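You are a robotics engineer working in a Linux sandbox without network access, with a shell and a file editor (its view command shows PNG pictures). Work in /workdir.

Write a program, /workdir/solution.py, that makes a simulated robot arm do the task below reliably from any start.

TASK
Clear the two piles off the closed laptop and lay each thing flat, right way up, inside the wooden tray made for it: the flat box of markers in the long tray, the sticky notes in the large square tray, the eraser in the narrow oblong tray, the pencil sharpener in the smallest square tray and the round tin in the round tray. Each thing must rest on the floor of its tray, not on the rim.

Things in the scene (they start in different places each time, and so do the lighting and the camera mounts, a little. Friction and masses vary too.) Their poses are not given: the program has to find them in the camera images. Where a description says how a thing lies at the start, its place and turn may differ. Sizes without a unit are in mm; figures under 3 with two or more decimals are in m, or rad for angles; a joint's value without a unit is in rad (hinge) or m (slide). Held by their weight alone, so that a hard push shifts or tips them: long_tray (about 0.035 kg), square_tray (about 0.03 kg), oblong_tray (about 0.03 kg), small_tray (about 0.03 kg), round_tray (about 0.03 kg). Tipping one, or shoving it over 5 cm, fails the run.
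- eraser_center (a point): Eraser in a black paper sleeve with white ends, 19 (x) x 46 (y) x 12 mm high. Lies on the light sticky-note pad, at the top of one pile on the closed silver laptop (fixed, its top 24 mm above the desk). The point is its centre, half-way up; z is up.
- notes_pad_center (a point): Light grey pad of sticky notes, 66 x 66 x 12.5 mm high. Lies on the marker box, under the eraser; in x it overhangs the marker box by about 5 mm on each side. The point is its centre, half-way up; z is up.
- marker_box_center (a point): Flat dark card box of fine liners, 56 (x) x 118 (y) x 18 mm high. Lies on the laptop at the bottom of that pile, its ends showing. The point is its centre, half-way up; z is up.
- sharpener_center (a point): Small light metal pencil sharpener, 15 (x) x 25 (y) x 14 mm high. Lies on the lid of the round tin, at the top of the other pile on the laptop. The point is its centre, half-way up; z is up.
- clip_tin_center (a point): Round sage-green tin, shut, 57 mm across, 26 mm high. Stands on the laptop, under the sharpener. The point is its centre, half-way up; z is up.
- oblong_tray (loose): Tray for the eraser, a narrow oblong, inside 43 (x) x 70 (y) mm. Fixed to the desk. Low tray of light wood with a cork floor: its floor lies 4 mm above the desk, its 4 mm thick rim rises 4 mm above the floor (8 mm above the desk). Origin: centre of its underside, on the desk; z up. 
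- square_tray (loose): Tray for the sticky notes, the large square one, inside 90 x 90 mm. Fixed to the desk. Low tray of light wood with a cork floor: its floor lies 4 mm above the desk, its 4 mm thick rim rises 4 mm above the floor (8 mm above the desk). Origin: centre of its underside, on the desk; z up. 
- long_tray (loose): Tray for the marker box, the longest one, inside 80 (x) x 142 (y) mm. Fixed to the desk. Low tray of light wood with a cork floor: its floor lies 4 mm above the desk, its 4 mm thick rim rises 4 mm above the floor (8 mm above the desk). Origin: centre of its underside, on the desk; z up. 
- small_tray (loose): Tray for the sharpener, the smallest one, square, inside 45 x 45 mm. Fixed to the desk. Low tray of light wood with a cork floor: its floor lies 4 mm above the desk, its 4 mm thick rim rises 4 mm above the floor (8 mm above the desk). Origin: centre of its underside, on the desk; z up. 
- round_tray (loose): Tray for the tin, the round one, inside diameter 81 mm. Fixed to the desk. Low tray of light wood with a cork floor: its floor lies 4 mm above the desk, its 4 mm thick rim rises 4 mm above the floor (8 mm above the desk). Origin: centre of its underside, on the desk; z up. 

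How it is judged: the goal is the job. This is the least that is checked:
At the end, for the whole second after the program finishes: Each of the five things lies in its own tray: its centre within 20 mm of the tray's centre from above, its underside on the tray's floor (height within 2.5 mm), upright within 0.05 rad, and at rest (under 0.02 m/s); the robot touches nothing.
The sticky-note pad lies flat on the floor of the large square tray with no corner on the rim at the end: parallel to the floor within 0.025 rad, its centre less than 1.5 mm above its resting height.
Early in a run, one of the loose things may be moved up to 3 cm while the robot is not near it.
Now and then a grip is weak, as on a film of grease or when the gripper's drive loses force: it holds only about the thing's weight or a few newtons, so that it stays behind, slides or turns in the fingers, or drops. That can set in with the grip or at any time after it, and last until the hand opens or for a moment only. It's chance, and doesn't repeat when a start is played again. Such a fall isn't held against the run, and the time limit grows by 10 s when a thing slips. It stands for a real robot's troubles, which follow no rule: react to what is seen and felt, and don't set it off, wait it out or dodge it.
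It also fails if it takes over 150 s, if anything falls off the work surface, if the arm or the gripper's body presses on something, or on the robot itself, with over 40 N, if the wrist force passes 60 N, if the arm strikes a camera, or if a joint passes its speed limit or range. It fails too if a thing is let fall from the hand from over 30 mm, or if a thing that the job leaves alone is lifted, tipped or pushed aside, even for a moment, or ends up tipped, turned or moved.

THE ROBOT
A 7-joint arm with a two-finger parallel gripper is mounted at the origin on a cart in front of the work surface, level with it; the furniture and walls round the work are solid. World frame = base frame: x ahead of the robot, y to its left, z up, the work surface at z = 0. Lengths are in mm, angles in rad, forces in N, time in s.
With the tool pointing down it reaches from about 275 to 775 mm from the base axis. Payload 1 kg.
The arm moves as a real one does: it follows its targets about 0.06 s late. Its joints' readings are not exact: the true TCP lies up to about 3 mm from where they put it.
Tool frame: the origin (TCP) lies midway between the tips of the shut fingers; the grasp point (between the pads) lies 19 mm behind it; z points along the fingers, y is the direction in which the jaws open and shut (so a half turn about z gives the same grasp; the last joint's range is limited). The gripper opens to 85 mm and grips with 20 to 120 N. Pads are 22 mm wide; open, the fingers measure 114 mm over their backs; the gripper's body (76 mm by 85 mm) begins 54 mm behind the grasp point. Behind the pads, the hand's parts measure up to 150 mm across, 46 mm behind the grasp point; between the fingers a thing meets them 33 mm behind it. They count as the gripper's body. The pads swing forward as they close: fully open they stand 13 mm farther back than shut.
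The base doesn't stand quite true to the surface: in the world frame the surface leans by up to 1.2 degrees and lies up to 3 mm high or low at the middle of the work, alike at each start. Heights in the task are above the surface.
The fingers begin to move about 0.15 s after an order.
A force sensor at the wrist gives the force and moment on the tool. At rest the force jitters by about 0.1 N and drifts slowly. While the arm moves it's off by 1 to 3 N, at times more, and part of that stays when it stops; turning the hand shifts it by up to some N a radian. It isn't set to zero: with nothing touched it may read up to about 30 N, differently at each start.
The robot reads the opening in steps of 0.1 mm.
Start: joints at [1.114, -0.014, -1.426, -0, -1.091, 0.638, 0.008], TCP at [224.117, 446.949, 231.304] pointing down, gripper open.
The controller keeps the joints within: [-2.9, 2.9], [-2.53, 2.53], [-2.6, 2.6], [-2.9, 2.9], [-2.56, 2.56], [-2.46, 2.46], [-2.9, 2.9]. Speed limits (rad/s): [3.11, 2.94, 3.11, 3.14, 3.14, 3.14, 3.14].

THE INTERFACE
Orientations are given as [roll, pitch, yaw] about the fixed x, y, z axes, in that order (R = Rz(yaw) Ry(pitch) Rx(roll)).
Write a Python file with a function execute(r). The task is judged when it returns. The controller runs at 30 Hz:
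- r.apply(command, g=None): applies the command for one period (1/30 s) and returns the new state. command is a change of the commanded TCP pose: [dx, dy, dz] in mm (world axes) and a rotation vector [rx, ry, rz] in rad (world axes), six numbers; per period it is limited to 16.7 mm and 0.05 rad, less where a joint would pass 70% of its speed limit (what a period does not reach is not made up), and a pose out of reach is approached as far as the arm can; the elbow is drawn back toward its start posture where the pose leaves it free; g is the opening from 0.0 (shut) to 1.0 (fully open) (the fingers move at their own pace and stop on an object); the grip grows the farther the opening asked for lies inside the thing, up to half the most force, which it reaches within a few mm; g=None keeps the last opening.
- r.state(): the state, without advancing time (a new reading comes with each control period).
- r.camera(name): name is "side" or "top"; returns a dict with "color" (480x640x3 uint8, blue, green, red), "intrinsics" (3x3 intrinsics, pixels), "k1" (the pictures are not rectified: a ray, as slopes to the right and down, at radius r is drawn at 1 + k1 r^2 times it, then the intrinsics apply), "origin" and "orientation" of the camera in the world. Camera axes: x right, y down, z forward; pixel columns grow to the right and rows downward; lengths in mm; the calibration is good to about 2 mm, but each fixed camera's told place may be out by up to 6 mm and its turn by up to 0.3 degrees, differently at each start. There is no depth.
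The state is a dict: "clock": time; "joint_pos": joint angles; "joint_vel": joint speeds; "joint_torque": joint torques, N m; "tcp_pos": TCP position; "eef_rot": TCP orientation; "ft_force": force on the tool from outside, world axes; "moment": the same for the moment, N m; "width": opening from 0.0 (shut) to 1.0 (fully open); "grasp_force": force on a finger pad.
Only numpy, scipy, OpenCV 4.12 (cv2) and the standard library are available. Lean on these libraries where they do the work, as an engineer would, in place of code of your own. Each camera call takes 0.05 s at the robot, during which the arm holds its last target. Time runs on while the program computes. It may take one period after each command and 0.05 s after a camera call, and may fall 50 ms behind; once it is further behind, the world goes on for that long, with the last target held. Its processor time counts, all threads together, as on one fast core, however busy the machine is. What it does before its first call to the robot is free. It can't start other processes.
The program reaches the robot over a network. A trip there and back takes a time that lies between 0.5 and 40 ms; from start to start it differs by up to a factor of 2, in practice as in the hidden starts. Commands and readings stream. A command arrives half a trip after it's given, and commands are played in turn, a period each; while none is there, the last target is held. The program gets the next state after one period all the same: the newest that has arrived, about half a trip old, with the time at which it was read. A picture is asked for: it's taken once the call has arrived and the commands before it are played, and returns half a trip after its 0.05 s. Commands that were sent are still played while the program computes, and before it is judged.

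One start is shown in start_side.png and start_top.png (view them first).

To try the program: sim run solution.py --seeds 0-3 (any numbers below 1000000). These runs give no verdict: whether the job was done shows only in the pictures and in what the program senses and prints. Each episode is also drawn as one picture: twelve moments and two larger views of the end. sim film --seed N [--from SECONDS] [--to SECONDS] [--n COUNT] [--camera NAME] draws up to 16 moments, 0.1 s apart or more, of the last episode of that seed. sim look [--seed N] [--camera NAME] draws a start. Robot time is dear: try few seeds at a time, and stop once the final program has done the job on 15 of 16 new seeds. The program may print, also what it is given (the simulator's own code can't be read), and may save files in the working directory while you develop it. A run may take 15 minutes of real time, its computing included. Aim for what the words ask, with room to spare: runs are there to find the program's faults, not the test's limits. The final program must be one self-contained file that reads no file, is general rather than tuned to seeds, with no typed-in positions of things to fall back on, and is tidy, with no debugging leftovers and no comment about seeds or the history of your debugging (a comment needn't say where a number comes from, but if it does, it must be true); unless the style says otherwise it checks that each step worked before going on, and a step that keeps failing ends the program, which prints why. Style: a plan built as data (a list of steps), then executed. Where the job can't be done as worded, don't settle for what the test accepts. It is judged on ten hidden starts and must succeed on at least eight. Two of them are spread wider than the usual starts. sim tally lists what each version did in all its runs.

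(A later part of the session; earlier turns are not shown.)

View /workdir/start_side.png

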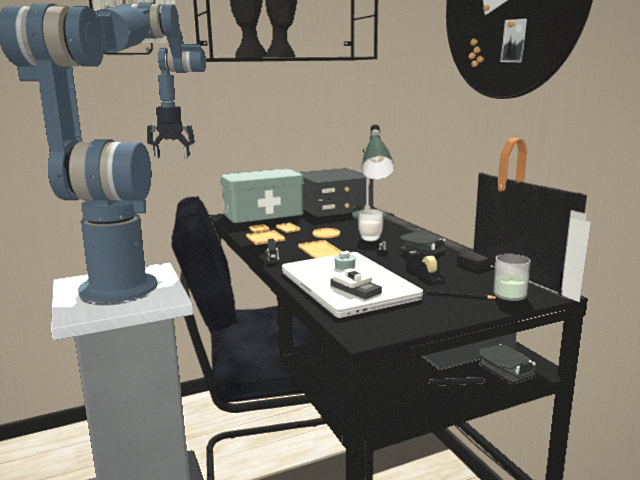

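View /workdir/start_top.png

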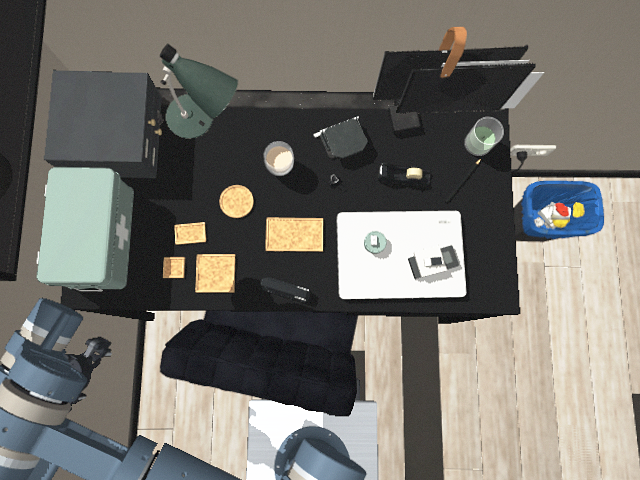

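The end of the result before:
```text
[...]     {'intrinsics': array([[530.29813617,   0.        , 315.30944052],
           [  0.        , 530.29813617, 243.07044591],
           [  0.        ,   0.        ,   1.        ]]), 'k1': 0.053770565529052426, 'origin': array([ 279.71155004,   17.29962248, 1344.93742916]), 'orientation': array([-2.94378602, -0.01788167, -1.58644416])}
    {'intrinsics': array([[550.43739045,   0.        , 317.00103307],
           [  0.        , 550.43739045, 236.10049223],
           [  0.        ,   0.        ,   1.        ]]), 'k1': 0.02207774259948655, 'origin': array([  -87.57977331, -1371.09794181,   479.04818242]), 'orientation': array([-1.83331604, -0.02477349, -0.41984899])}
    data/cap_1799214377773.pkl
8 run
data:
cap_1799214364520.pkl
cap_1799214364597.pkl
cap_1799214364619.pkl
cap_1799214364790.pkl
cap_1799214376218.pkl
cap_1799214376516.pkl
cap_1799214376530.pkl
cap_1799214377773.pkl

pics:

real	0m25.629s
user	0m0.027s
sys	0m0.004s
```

```bash
cd /workdir/data; i=0; for n in 364597 364619 364520 364790 376530 376218 376516 377773; do mv cap_1799214$n.pkl s$i.pkl; i=$((i+1)); done; cd ..
cat > v1.py <<'E'
import pickle,cv2,numpy as np
D=[pickle.load(open(f'data/s{i}.pkl','rb')) for i in range(8)]
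t=[cv2.resize(d['top'][0]['color'][110:340,110:520],None,fx=2,fy=2,interpolation=cv2.INTER_CUBIC) for d in D]
cv2.imwrite('a.png',np.vstack([np.hstack(t[i:i+2]) for i in range(0,8,2)]))
t=[cv2.resize(d['side'][0]['color'][190:340,210:470],None,fx=3,fy=3,interpolation=cv2.INTER_CUBIC) for d in D]
cv2.imwrite('b.png',np.vstack([np.hstack(t[i:i+2]) for i in range(0,8,2)]))
a=np.array([c['color'] for c in D[0]['top']],float);print(a.std(0,ddof=1).mean())
E
python3 v1.py
```

View /workdir/a.png

View /workdir/b.png

```text
2.2886294289080182
```

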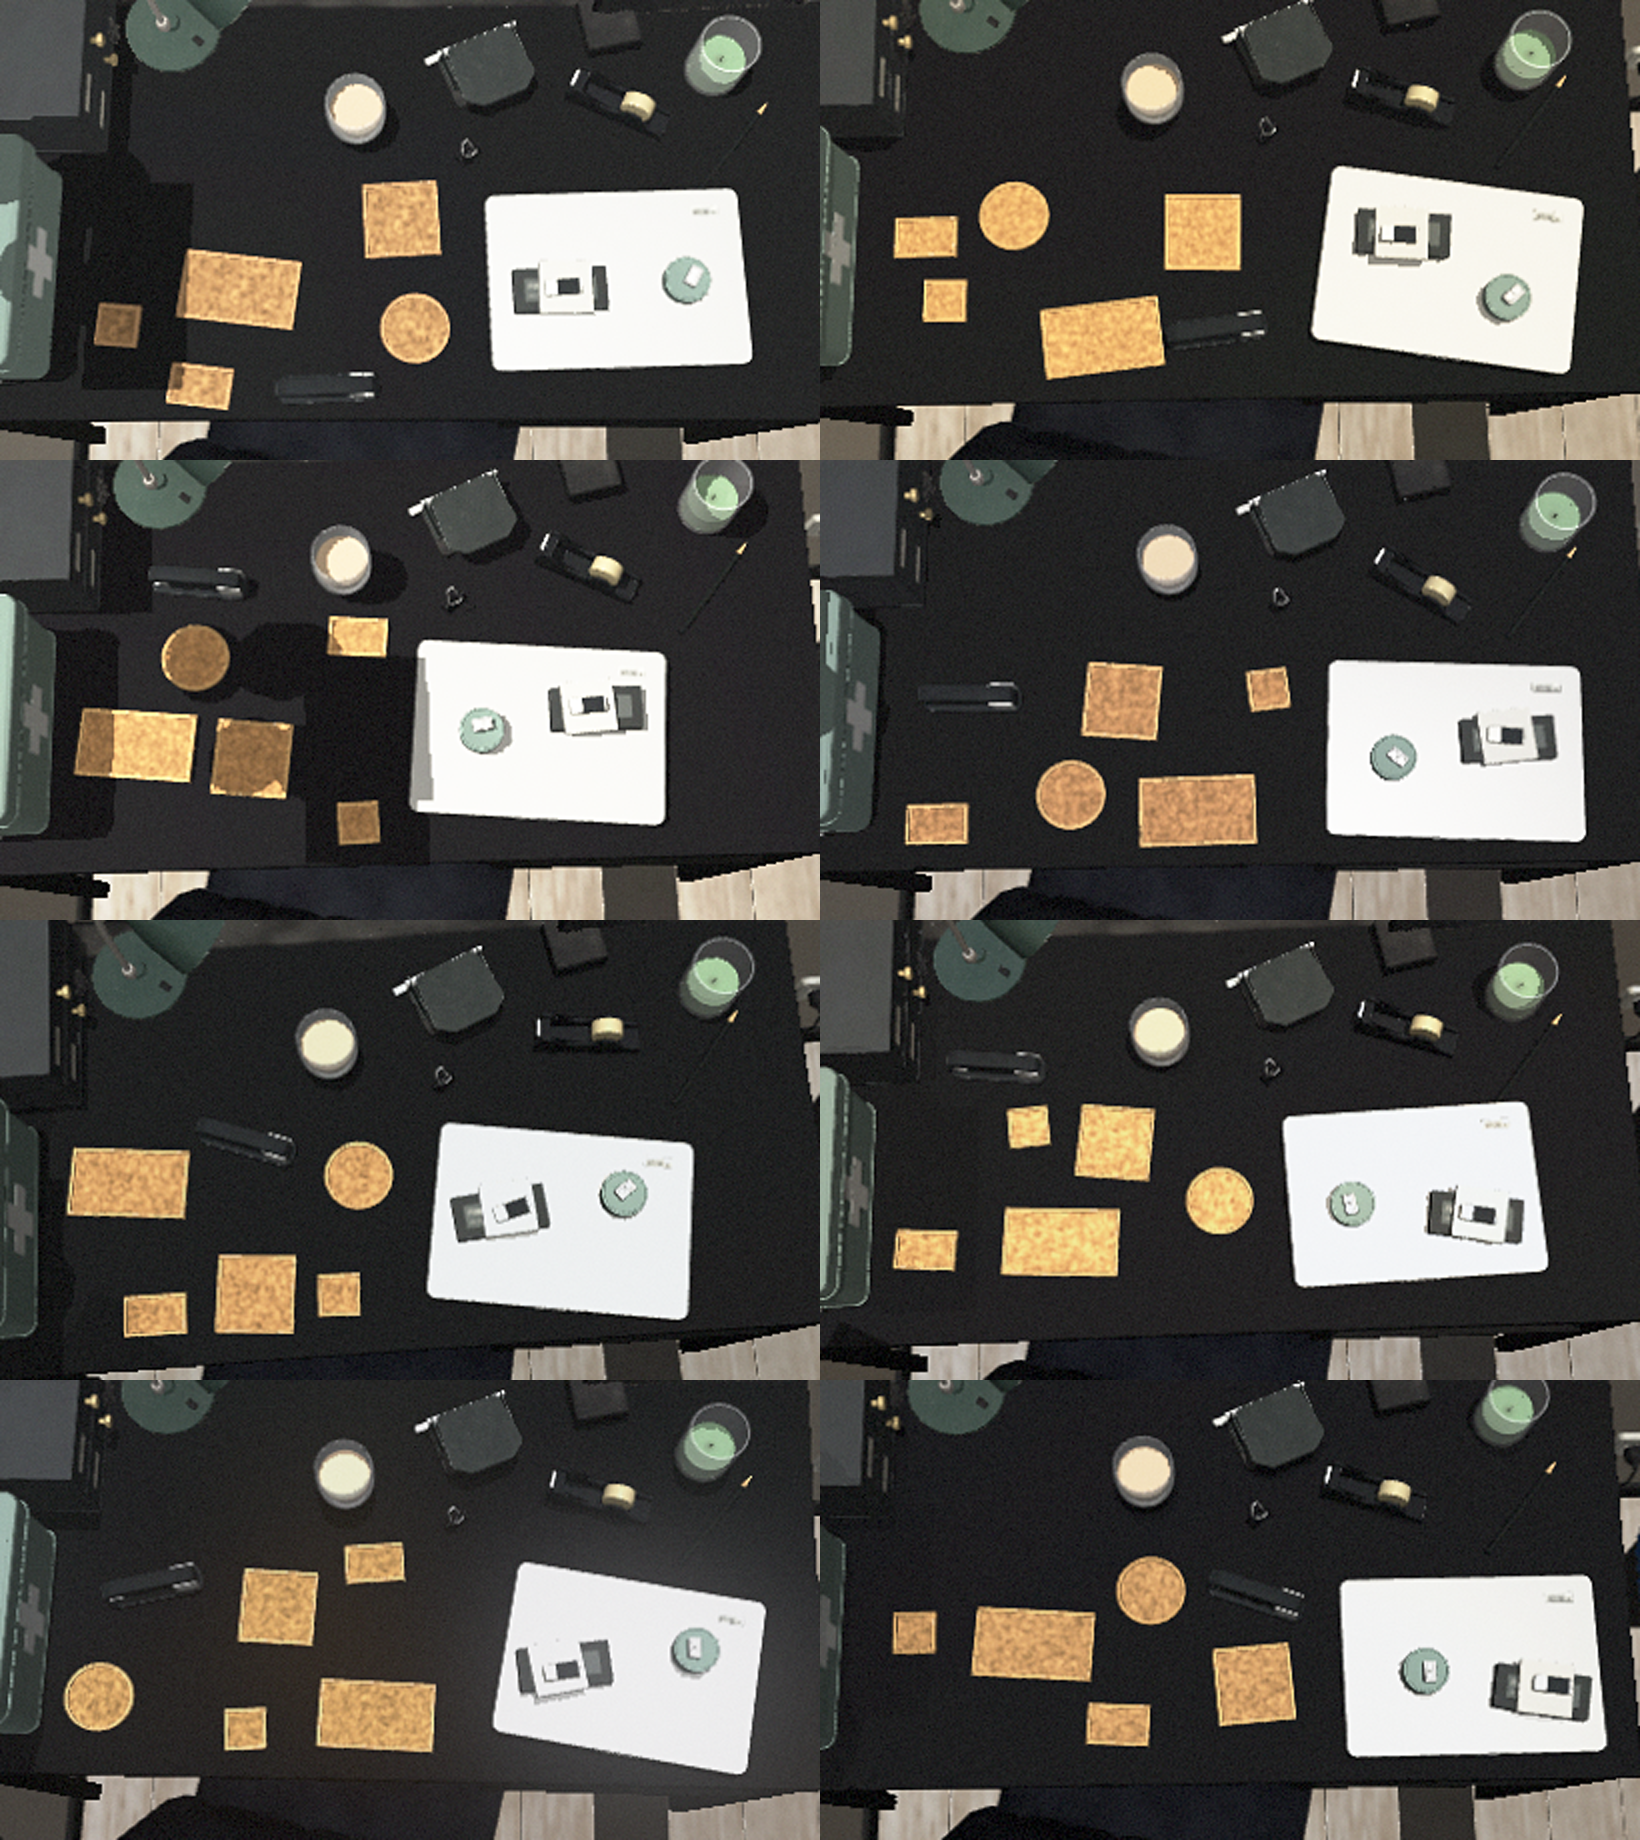

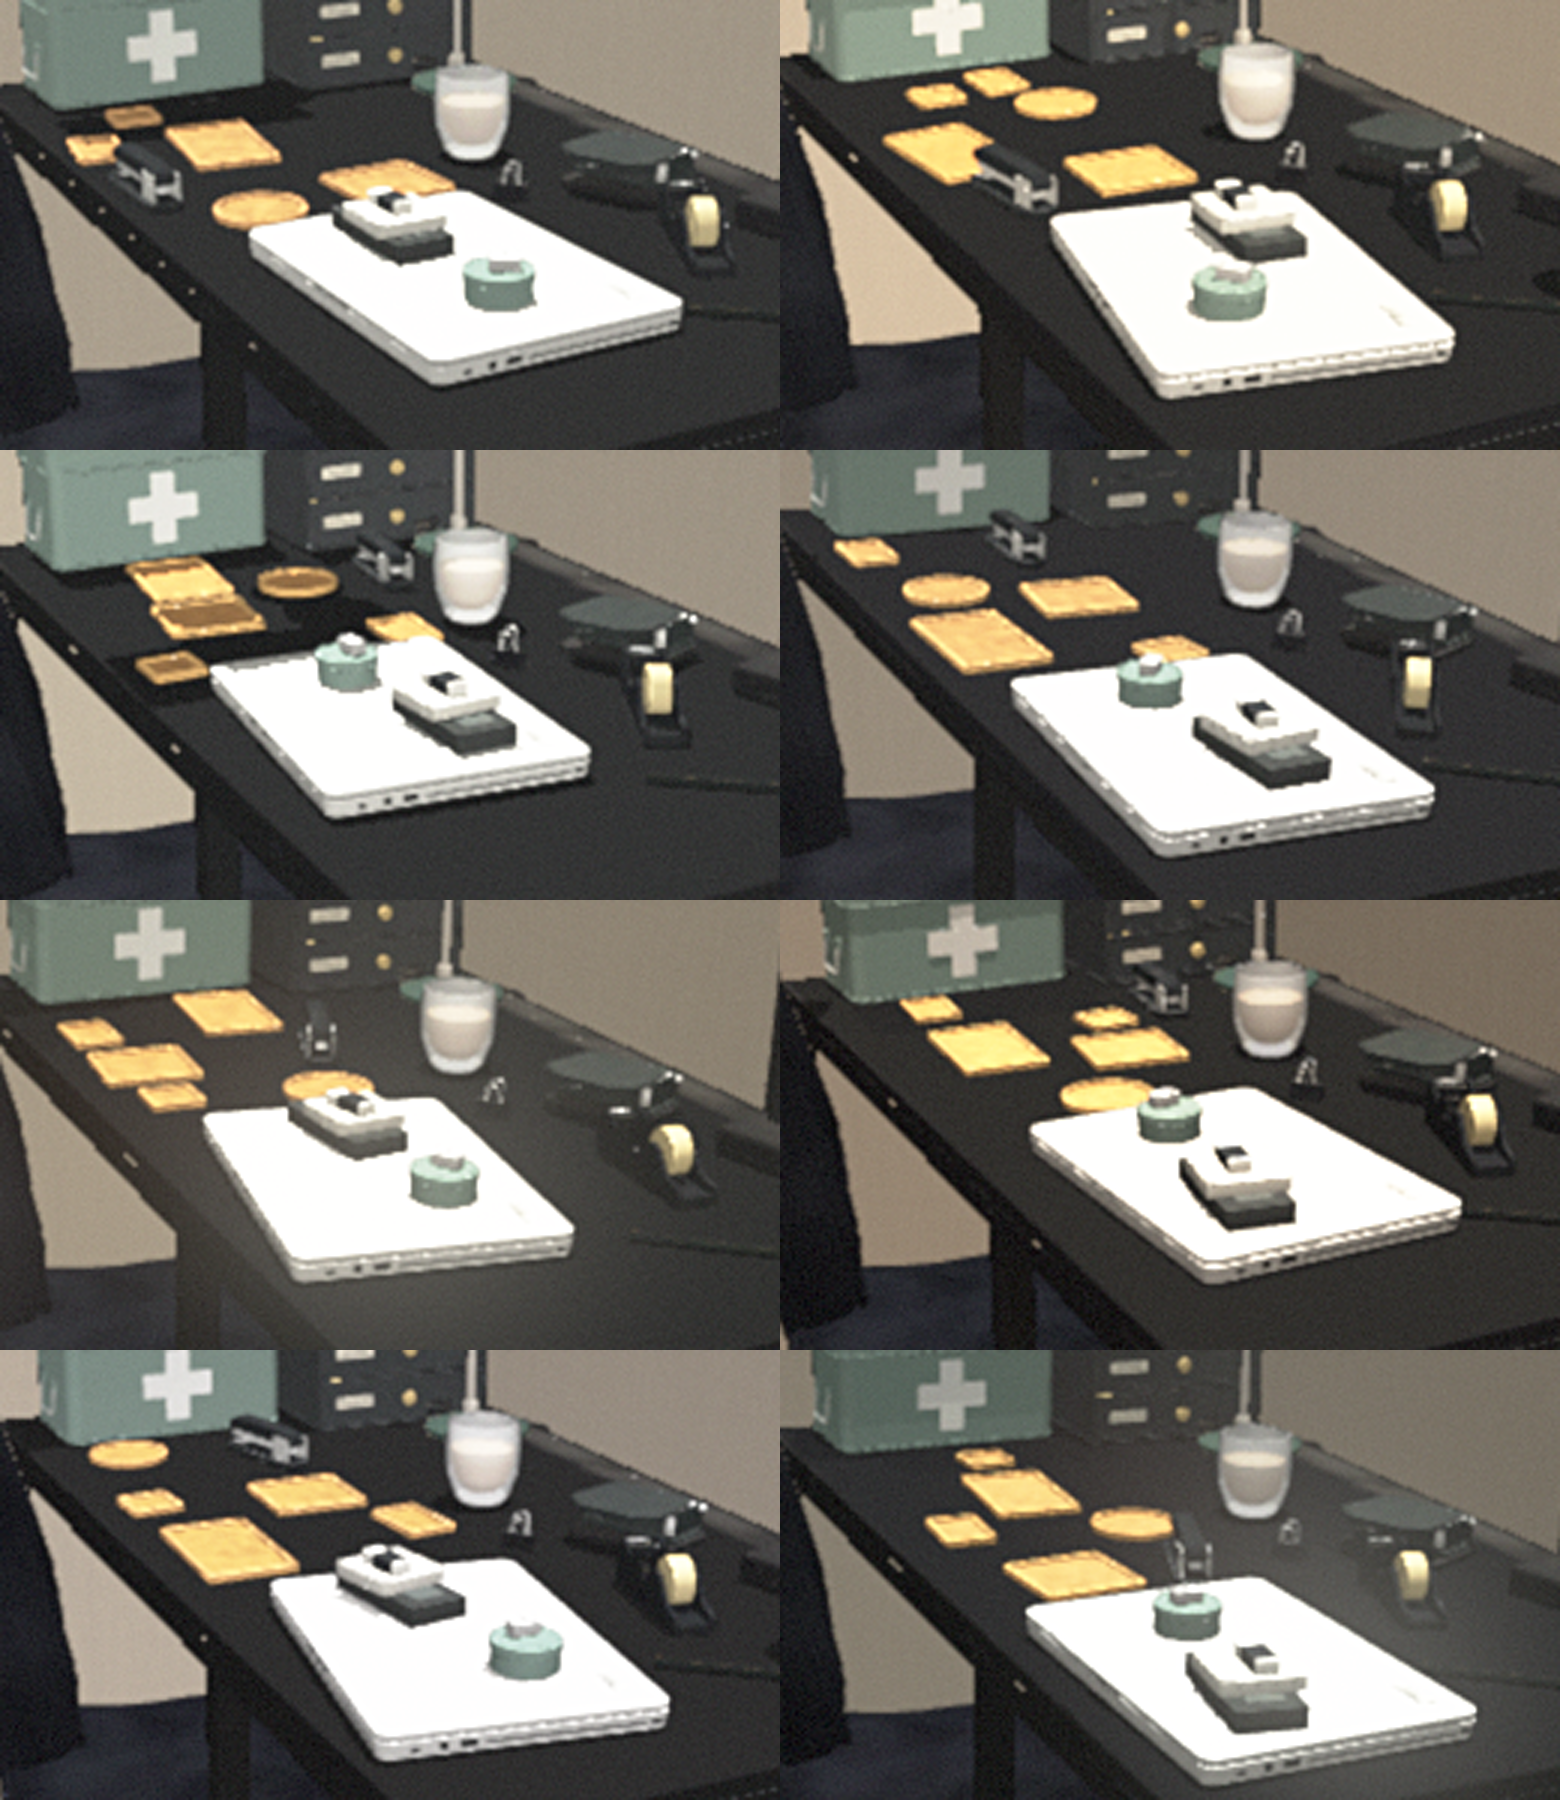

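```bash
cd /workdir; cat > geo.py <<'E'
import pickle,cv2,numpy as np
from scipy.spatial.transform import Rotation as Rot
def proj(c,P):
    R=Rot.from_euler('xyz',c['orientation']).as_matrix()
    q=(np.asarray(P,float)-c['origin'])@R
    s=q[...,:2]/q[...,2:]
    s=s*(1+c['k1']*(s**2).sum(-1,keepdims=True))
    K=c['intrinsics'];return s*K[0,0]+K[:2,2]
def back(c,uv,z):
    K=c['intrinsics'];d=(np.asarray(uv,float)-K[:2,2])/K[0,0];s=d
    for i in range(5): s=d/(1+c['k1']*(s**2).sum(-1,keepdims=True))
    R=Rot.from_euler('xyz',c['orientation']).as_matrix()
    v=np.concatenate([s,np.ones_like(s[...,:1])],-1)@R.T
    return c['origin']+v*((z-c['origin'][2])/v[...,2:])
E
cat > v2.py <<'E'
from geo import *
D=[pickle.load(open(f'data/s{i}.pkl','rb')) for i in range(8)]
T=[]
for d in D:
    im=np.mean([c['color'] for c in d['top']],0).astype(np.uint8)
    m=(im.min(2)>190).astype(np.uint8);m[315:]=0;m[:,520:]=0
    n,l,s,ce=cv2.connectedComponentsWithStats(m);k=1+s[1:,4].argmax();x,y=ce[k].astype(int)
    print(back(d['top'][0],ce[k],24),np.median(im[l==k],0))
    T.append(cv2.resize(im[y-36:y+36,x-66:x+66],None,fx=7,fy=7,interpolation=cv2.INTER_NEAREST))
cv2.imwrite('a.png',np.vstack([np.hstack(T[i:i+2]) for i in range(0,8,2)]))
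E
python3 v2.py
```

View /workdir/a.png

```text
[ 549.61426252 -237.36738      24.        ] [246. 249. 249.]
[ 521.85109377 -268.59386824   24.        ] [238. 246. 248.]
[ 537.00344158 -158.67764075   24.        ] [248. 251. 252.]
[ 511.28393134 -272.67682231   24.        ] [244. 245. 246.]
[ 508.67256571 -185.49624666   24.        ] [240. 239. 237.]
[ 541.9990259  -225.26526872   24.        ] [246. 244. 243.]
[ 520.90477866 -282.17432615   24.        ] [237. 236. 236.]
[ 518.46140982 -310.57204984   24.        ] [241. 242. 242.]
```

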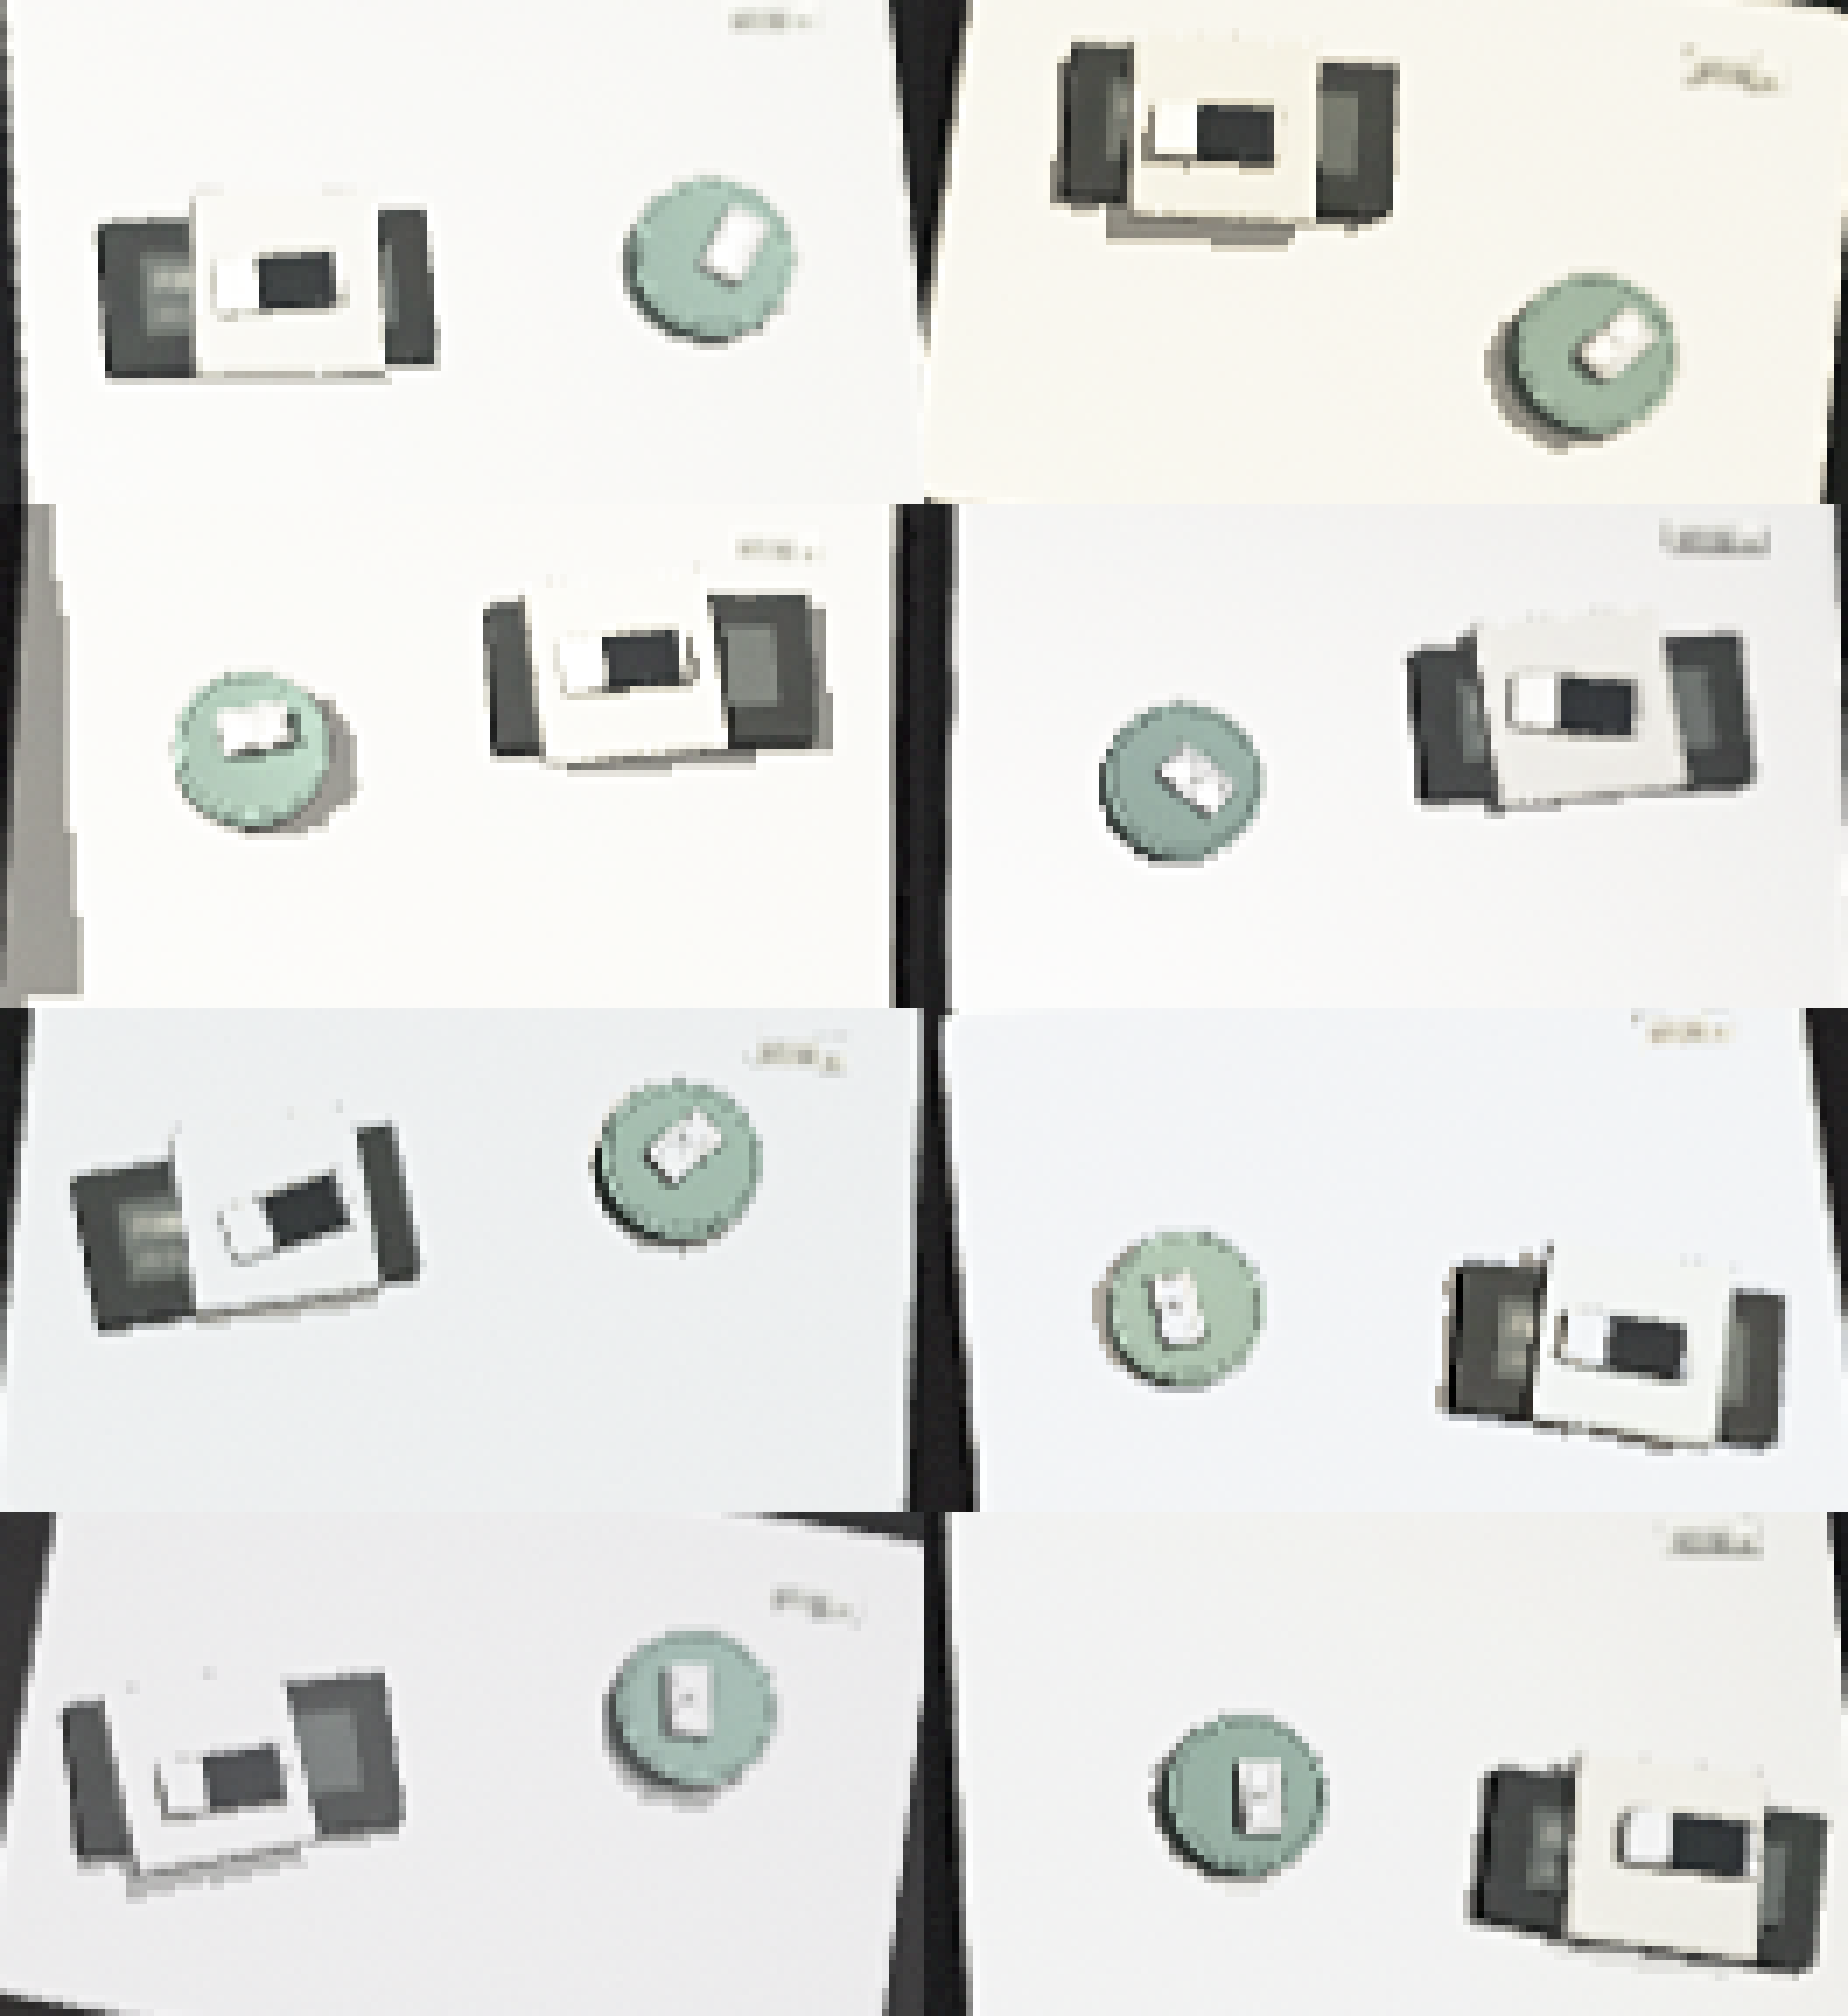

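```bash
cd /workdir; cat > exp1.py <<'E'
import pickle,numpy as np
from scipy.spatial.transform import Rotation as Rot
np.set_printoptions(precision=2,suppress=True,linewidth=150)
def execute(r):
    shots=[]
    def shot(): shots.append(dict(state=r.state(),top=r.camera('top'),side=r.camera('side')))
    def hold(n,g=None):
        for i in range(n): s=r.apply([0]*6,g)
        return s
    def move(p,R,g=None,v=300):
        s=r.state();d=np.array(p)-s['tcp_pos'];w=(R*Rot.from_euler('xyz',s['eef_rot']).inv()).as_rotvec()
        n=int(max(12,45*np.linalg.norm(d)/v,45*np.linalg.norm(w)/1.2))
        t=np.linspace(0,1,n+1);t=np.diff(3*t*t-2*t**3)
        for k in t:r.apply(np.r_[d,w]*k,g)
        for j in range(3):
            s=hold(4);print('err',s['tcp_pos']-p,1000*(R*Rot.from_euler('xyz',s['eef_rot']).inv()).as_rotvec(),s['ft_force'])
        print(s['clock'],s['joint_pos'])
    down=lambda y:Rot.from_euler('xyz',[np.pi,0,y])
    def touch(v):
        f0=r.state()['ft_force'][2];L=[]
        for i in range(200):
            s=r.apply([0,0,-v/30,0,0,0]);L.append((s['tcp_pos'][2],s['ft_force'][2]-f0))
            if L[-1][1]>4:break
        for i in range(6):
            s=hold(1);L.append((s['tcp_pos'][2],s['ft_force'][2]-f0))
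        shot()
        for i in range(12):
            s=r.apply([0,0,.3,0,0,0]);L.append((s['tcp_pos'][2],s['ft_force'][2]-f0))
        print(np.array(L).T)
    move([250,220,230],down(1.3),0);shot()
    move([480,-260,130],down(1.57))
    move([480,-260,40],down(1.57));touch(15)
    move([480,-260,100],down(1.57))
    move([620,-260,100],down(1.57))
    move([620,-260,40],down(1.57));touch(25)
    move([620,-260,100],down(1.57));shot()
    move([560,-240,100],Rot.from_rotvec([0,-.6,0])*down(1.57));shot()
    move([560,-240,100],Rot.from_rotvec([0.6,0,0])*down(1.57));shot()
    move([560,-240,100],Rot.from_rotvec([0.6,0,0])*down(0));shot()
    move([450,-330,100],down(1.1));shot()
    for g in(.3,.7,1):
        hold(20,g);shot()
    pickle.dump(shots,open('data/exp1.pkl','wb'))
E
sim run exp1.py --seeds 0; cat > v3.py <<'E'
from geo import *
S=pickle.load(open('data/exp1.pkl','rb'));T=[]
for s in S:
  for c in('top','side'):
    u=proj(s[c],s['state']['tcp_pos']);im=cv2.getRectSubPix(s[c]['color'],(91,91),tuple(np.round(u)));im=cv2.resize(im,None,fx=4,fy=4,interpolation=0)
    cv2.circle(im,tuple(((u-np.round(u)+45.5)*4).astype(int)),2,(0,0,255),-1);T.append(im)
T+= [cv2.resize(S[i]['top']['color'],(364,364)) for i in (0,1)]
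cv2.imwrite('a.png',np.vstack([np.hstack(T[i:i+4]) for i in range(0,24,4)]))
E
python3 v3.py; ls pics; time sim look --seed 10 --camera top
```

View /workdir/a.png

```text
seed 0: ran (23.65 s)
  peaks (forces smoothed over 0.04 s; joint_speed as a share of its limit): {'wrist_N': 34.36, 'joint_speed': 0.59}
  printed:
    err [1.25 0.04 2.16] [-3.35  3.63  2.49] [ 2.3   4.69 -7.9 ]
    err [1.19 0.15 2.14] [-3.47  3.76  1.85] [ 2.25  4.83 -7.7 ]
    err [0.91 0.29 2.11] [-3.36  3.65  0.93] [ 2.18  4.75 -7.54]
    1.5333 [ 0.73 -0.52 -1.82  0.   -1.35  0.5  -0.57]
    err [-0.94  0.67 -2.09] [ 0.58 -2.95 -0.51] [ 1.97  4.78 -7.74]
    err [-1.11  0.48 -2.11] [ 0.99 -3.39 -0.53] [ 1.96  4.55 -7.62]
    err [-1.17  0.36 -2.09] [ 1.3  -3.53 -0.56] [ 1.94  4.62 -7.69]
    4.7583 [-0.49  0.16 -1.47 -0.   -0.97  0.55 -2.06]
    err [-2.16  0.09 -2.6 ] [-0.56 -7.01 -0.88] [ 2.04  4.65 -8.13]
    err [-1.87 -0.15 -2.51] [ 0.01 -5.96 -0.76] [ 1.97  4.43 -7.52]
    err [-1.03 -0.46 -1.33] [ 0.92 -3.25 -0.49] [ 1.67  4.71 -7.52]
    5.5917 [-0.49  0.25 -1.56 -0.   -0.9   0.44 -2.06]
    [[39.11 39.44 39.52 39.5  39.52 39.56 39.59 39.62 39.63 39.67 39.68 39.71 39.71 39.51 39.11 38.48 37.6  36.53 35.35 34.16 33.05 32.05 31.14 30.37
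      29.7  29.08 28.51 27.96 27.45 26.91 26.41 25.87 25.34 24.79 24.28 23.75 23.22 22.71 22.64 22.67 22.64 22.67 22.66 22.65 22.66 22.66 22.66 22.66
      22.65 22.66 22.65 22.66 22.66 22.64 22.66 22.65]
     [-0.08  0.17  0.17 -0.03 -0.17  0.15 -0.17 -0.11  0.04  0.1  -0.11 -0.04  0.27  0.01 -0.07  0.16  0.21  0.1   0.03  0.02  0.09  0.32 -0.1  -0.07
      -0.22 -0.14 -0.19 -0.06 -0.07 -0.14  0.1   0.05  0.12  0.1   0.1  -0.08  0.01  6.71 25.6  22.99 23.15 23.48 23.31 23.28 23.3  23.29 23.37 23.33
      23.41 23.36 23.25 23.41 23.33 23.32 23.4  23.36]]
    err [ 2.74 -1.4   5.35] [ 3.9   7.55 -0.04] [ 1.84  4.69 -7.6 ]
    err [ 1.8 -0.9  4.9] [ 2.65  5.15 -0.04] [ 2.06  4.34 -7.61]
    err [ 0.93 -0.44  4.19] [ 1.58  3.18 -0.03] [ 1.89  4.49 -7.45]
    8.3833 [-0.49  0.18 -1.49  0.   -0.95  0.51 -2.06]
    err [-3.06 -0.57 -5.49] [ -4.44 -10.43   1.21] [ 1.95  4.62 -7.81]
    err [-3.32 -0.48 -4.07] [-3.67 -8.66  1.8 ] [ 1.94  4.44 -7.74]
    err [-2.31 -0.14 -2.37] [-2.43 -5.61  1.1 ] [ 1.97  4.56 -7.56]
    9.45 [-0.39  0.56 -1.07  0.   -0.8   0.72 -1.96]
    err [-2.59  2.52 -4.83] [-3.98 -7.56 -0.99] [ 1.96  4.53 -7.1 ]
    err [-1.66  2.12 -4.09] [-3.06 -5.41 -0.96] [ 2.27  4.61 -7.78]
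    err [ 0.    1.46 -2.45] [-1.63 -1.83 -0.96] [ 1.73  4.59 -7.5 ]
    10.25 [-0.39  0.62 -1.12  0.   -0.76  0.64 -1.96]
    [[37.81 37.97 37.97 37.97 37.96 37.95 37.98 38.04 38.1  38.15 38.18 38.18 37.75 36.89 35.58 33.98 32.25 30.5  28.85 27.33 25.99 24.79 23.72 23.54
      23.6  23.58 23.6  23.57 23.57 23.59 23.56 23.56 23.57 23.59 23.57 23.56 23.58 23.54 23.58 23.58 23.56 23.58]
     [-0.16  0.09 -0.33 -0.1  -0.05 -0.26 -0.14 -0.14  0.07  0.08 -0.06  0.53  0.62  0.88  0.58  0.13  0.01 -0.3   0.11 -0.28 -0.3  -0.21  0.72 41.19
      34.15 31.56 33.12 33.59 33.08 33.18 33.39 33.3  33.23 33.23 33.4  33.3  33.24 33.33 33.3  33.17 33.24 33.23]]
    err [3.04 0.22 3.74] [ 2.15  7.38 -1.06] [ 1.73  4.8  -8.6 ]
    err [2.07 0.61 3.26] [ 1.12  4.82 -1.07] [ 1.97  4.71 -7.39]
    err [1.14 0.98 2.31] [ 0.16  2.52 -1.06] [ 2.11  4.91 -7.66]
    12.5667 [-0.39  0.56 -1.06  0.   -0.8   0.71 -1.96]
    err [-7.55  0.11 -6.49] [ -6.53 -13.47   2.63] [ 1.73  5.16 -8.09]
    err [-2.68 -1.61 -1.18] [-0.18 -5.97 -0.23] [ 2.5   4.53 -7.33]
    err [-1.59 -0.96 -0.76] [-0.71 -4.34 -0.87] [ 2.04  4.48 -7.77]
    13.8167 [-0.65 -0.1  -1.93  0.46 -0.83  0.05 -2.44]
    err [ 1.81  1.35 -4.01] [ 0.03 -0.39 -2.36] [ 2.01  4.78 -7.13]
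    err [ 0.36  1.18 -2.21] [-0.17 -0.8  -0.72] [ 2.12  4.49 -7.31]
    err [ 0.23  0.36 -0.77] [0.97 0.43 0.54] [ 2.07  4.43 -7.35]
    15.3667 [-0.7   0.73 -0.95  0.47 -0.88  0.97 -2.23]
    err [-0.51 -0.84 -0.04] [-0.55  0.42  2.79] [ 2.84  3.98 -7.69]
    err [-0.65 -0.77 -0.04] [-0.79  0.03  2.77] [ 2.63  4.06 -7.59]
    err [-1.35 -0.08  0.03] [-2.18 -1.43  1.8 ] [ 2.7   4.18 -7.48]
    17.8167 [-0.7   0.71 -0.97  0.47 -0.84  1.   -0.66]
    err [3.32 1.31 1.7 ] [ 0.63  4.92 -3.61] [ 2.61  4.95 -7.78]
    err [2.57 0.45 1.66] [ 1.26  4.44 -2.63] [ 2.23  4.67 -7.43]
    err [ 2.09 -0.05  1.61] [ 1.63  4.12 -1.96] [ 2.25  4.57 -7.63]
    19.875 [-0.62  0.22 -1.46  0.   -0.93  0.53 -1.73]
seed 0 drawn, picture: /workdir/pics/film_9_0.png
1 run
film_9_0.png
picture: /workdir/pics/look_1.png

real	0m3.097s
user	0m0.025s
sys	0m0.004s
```

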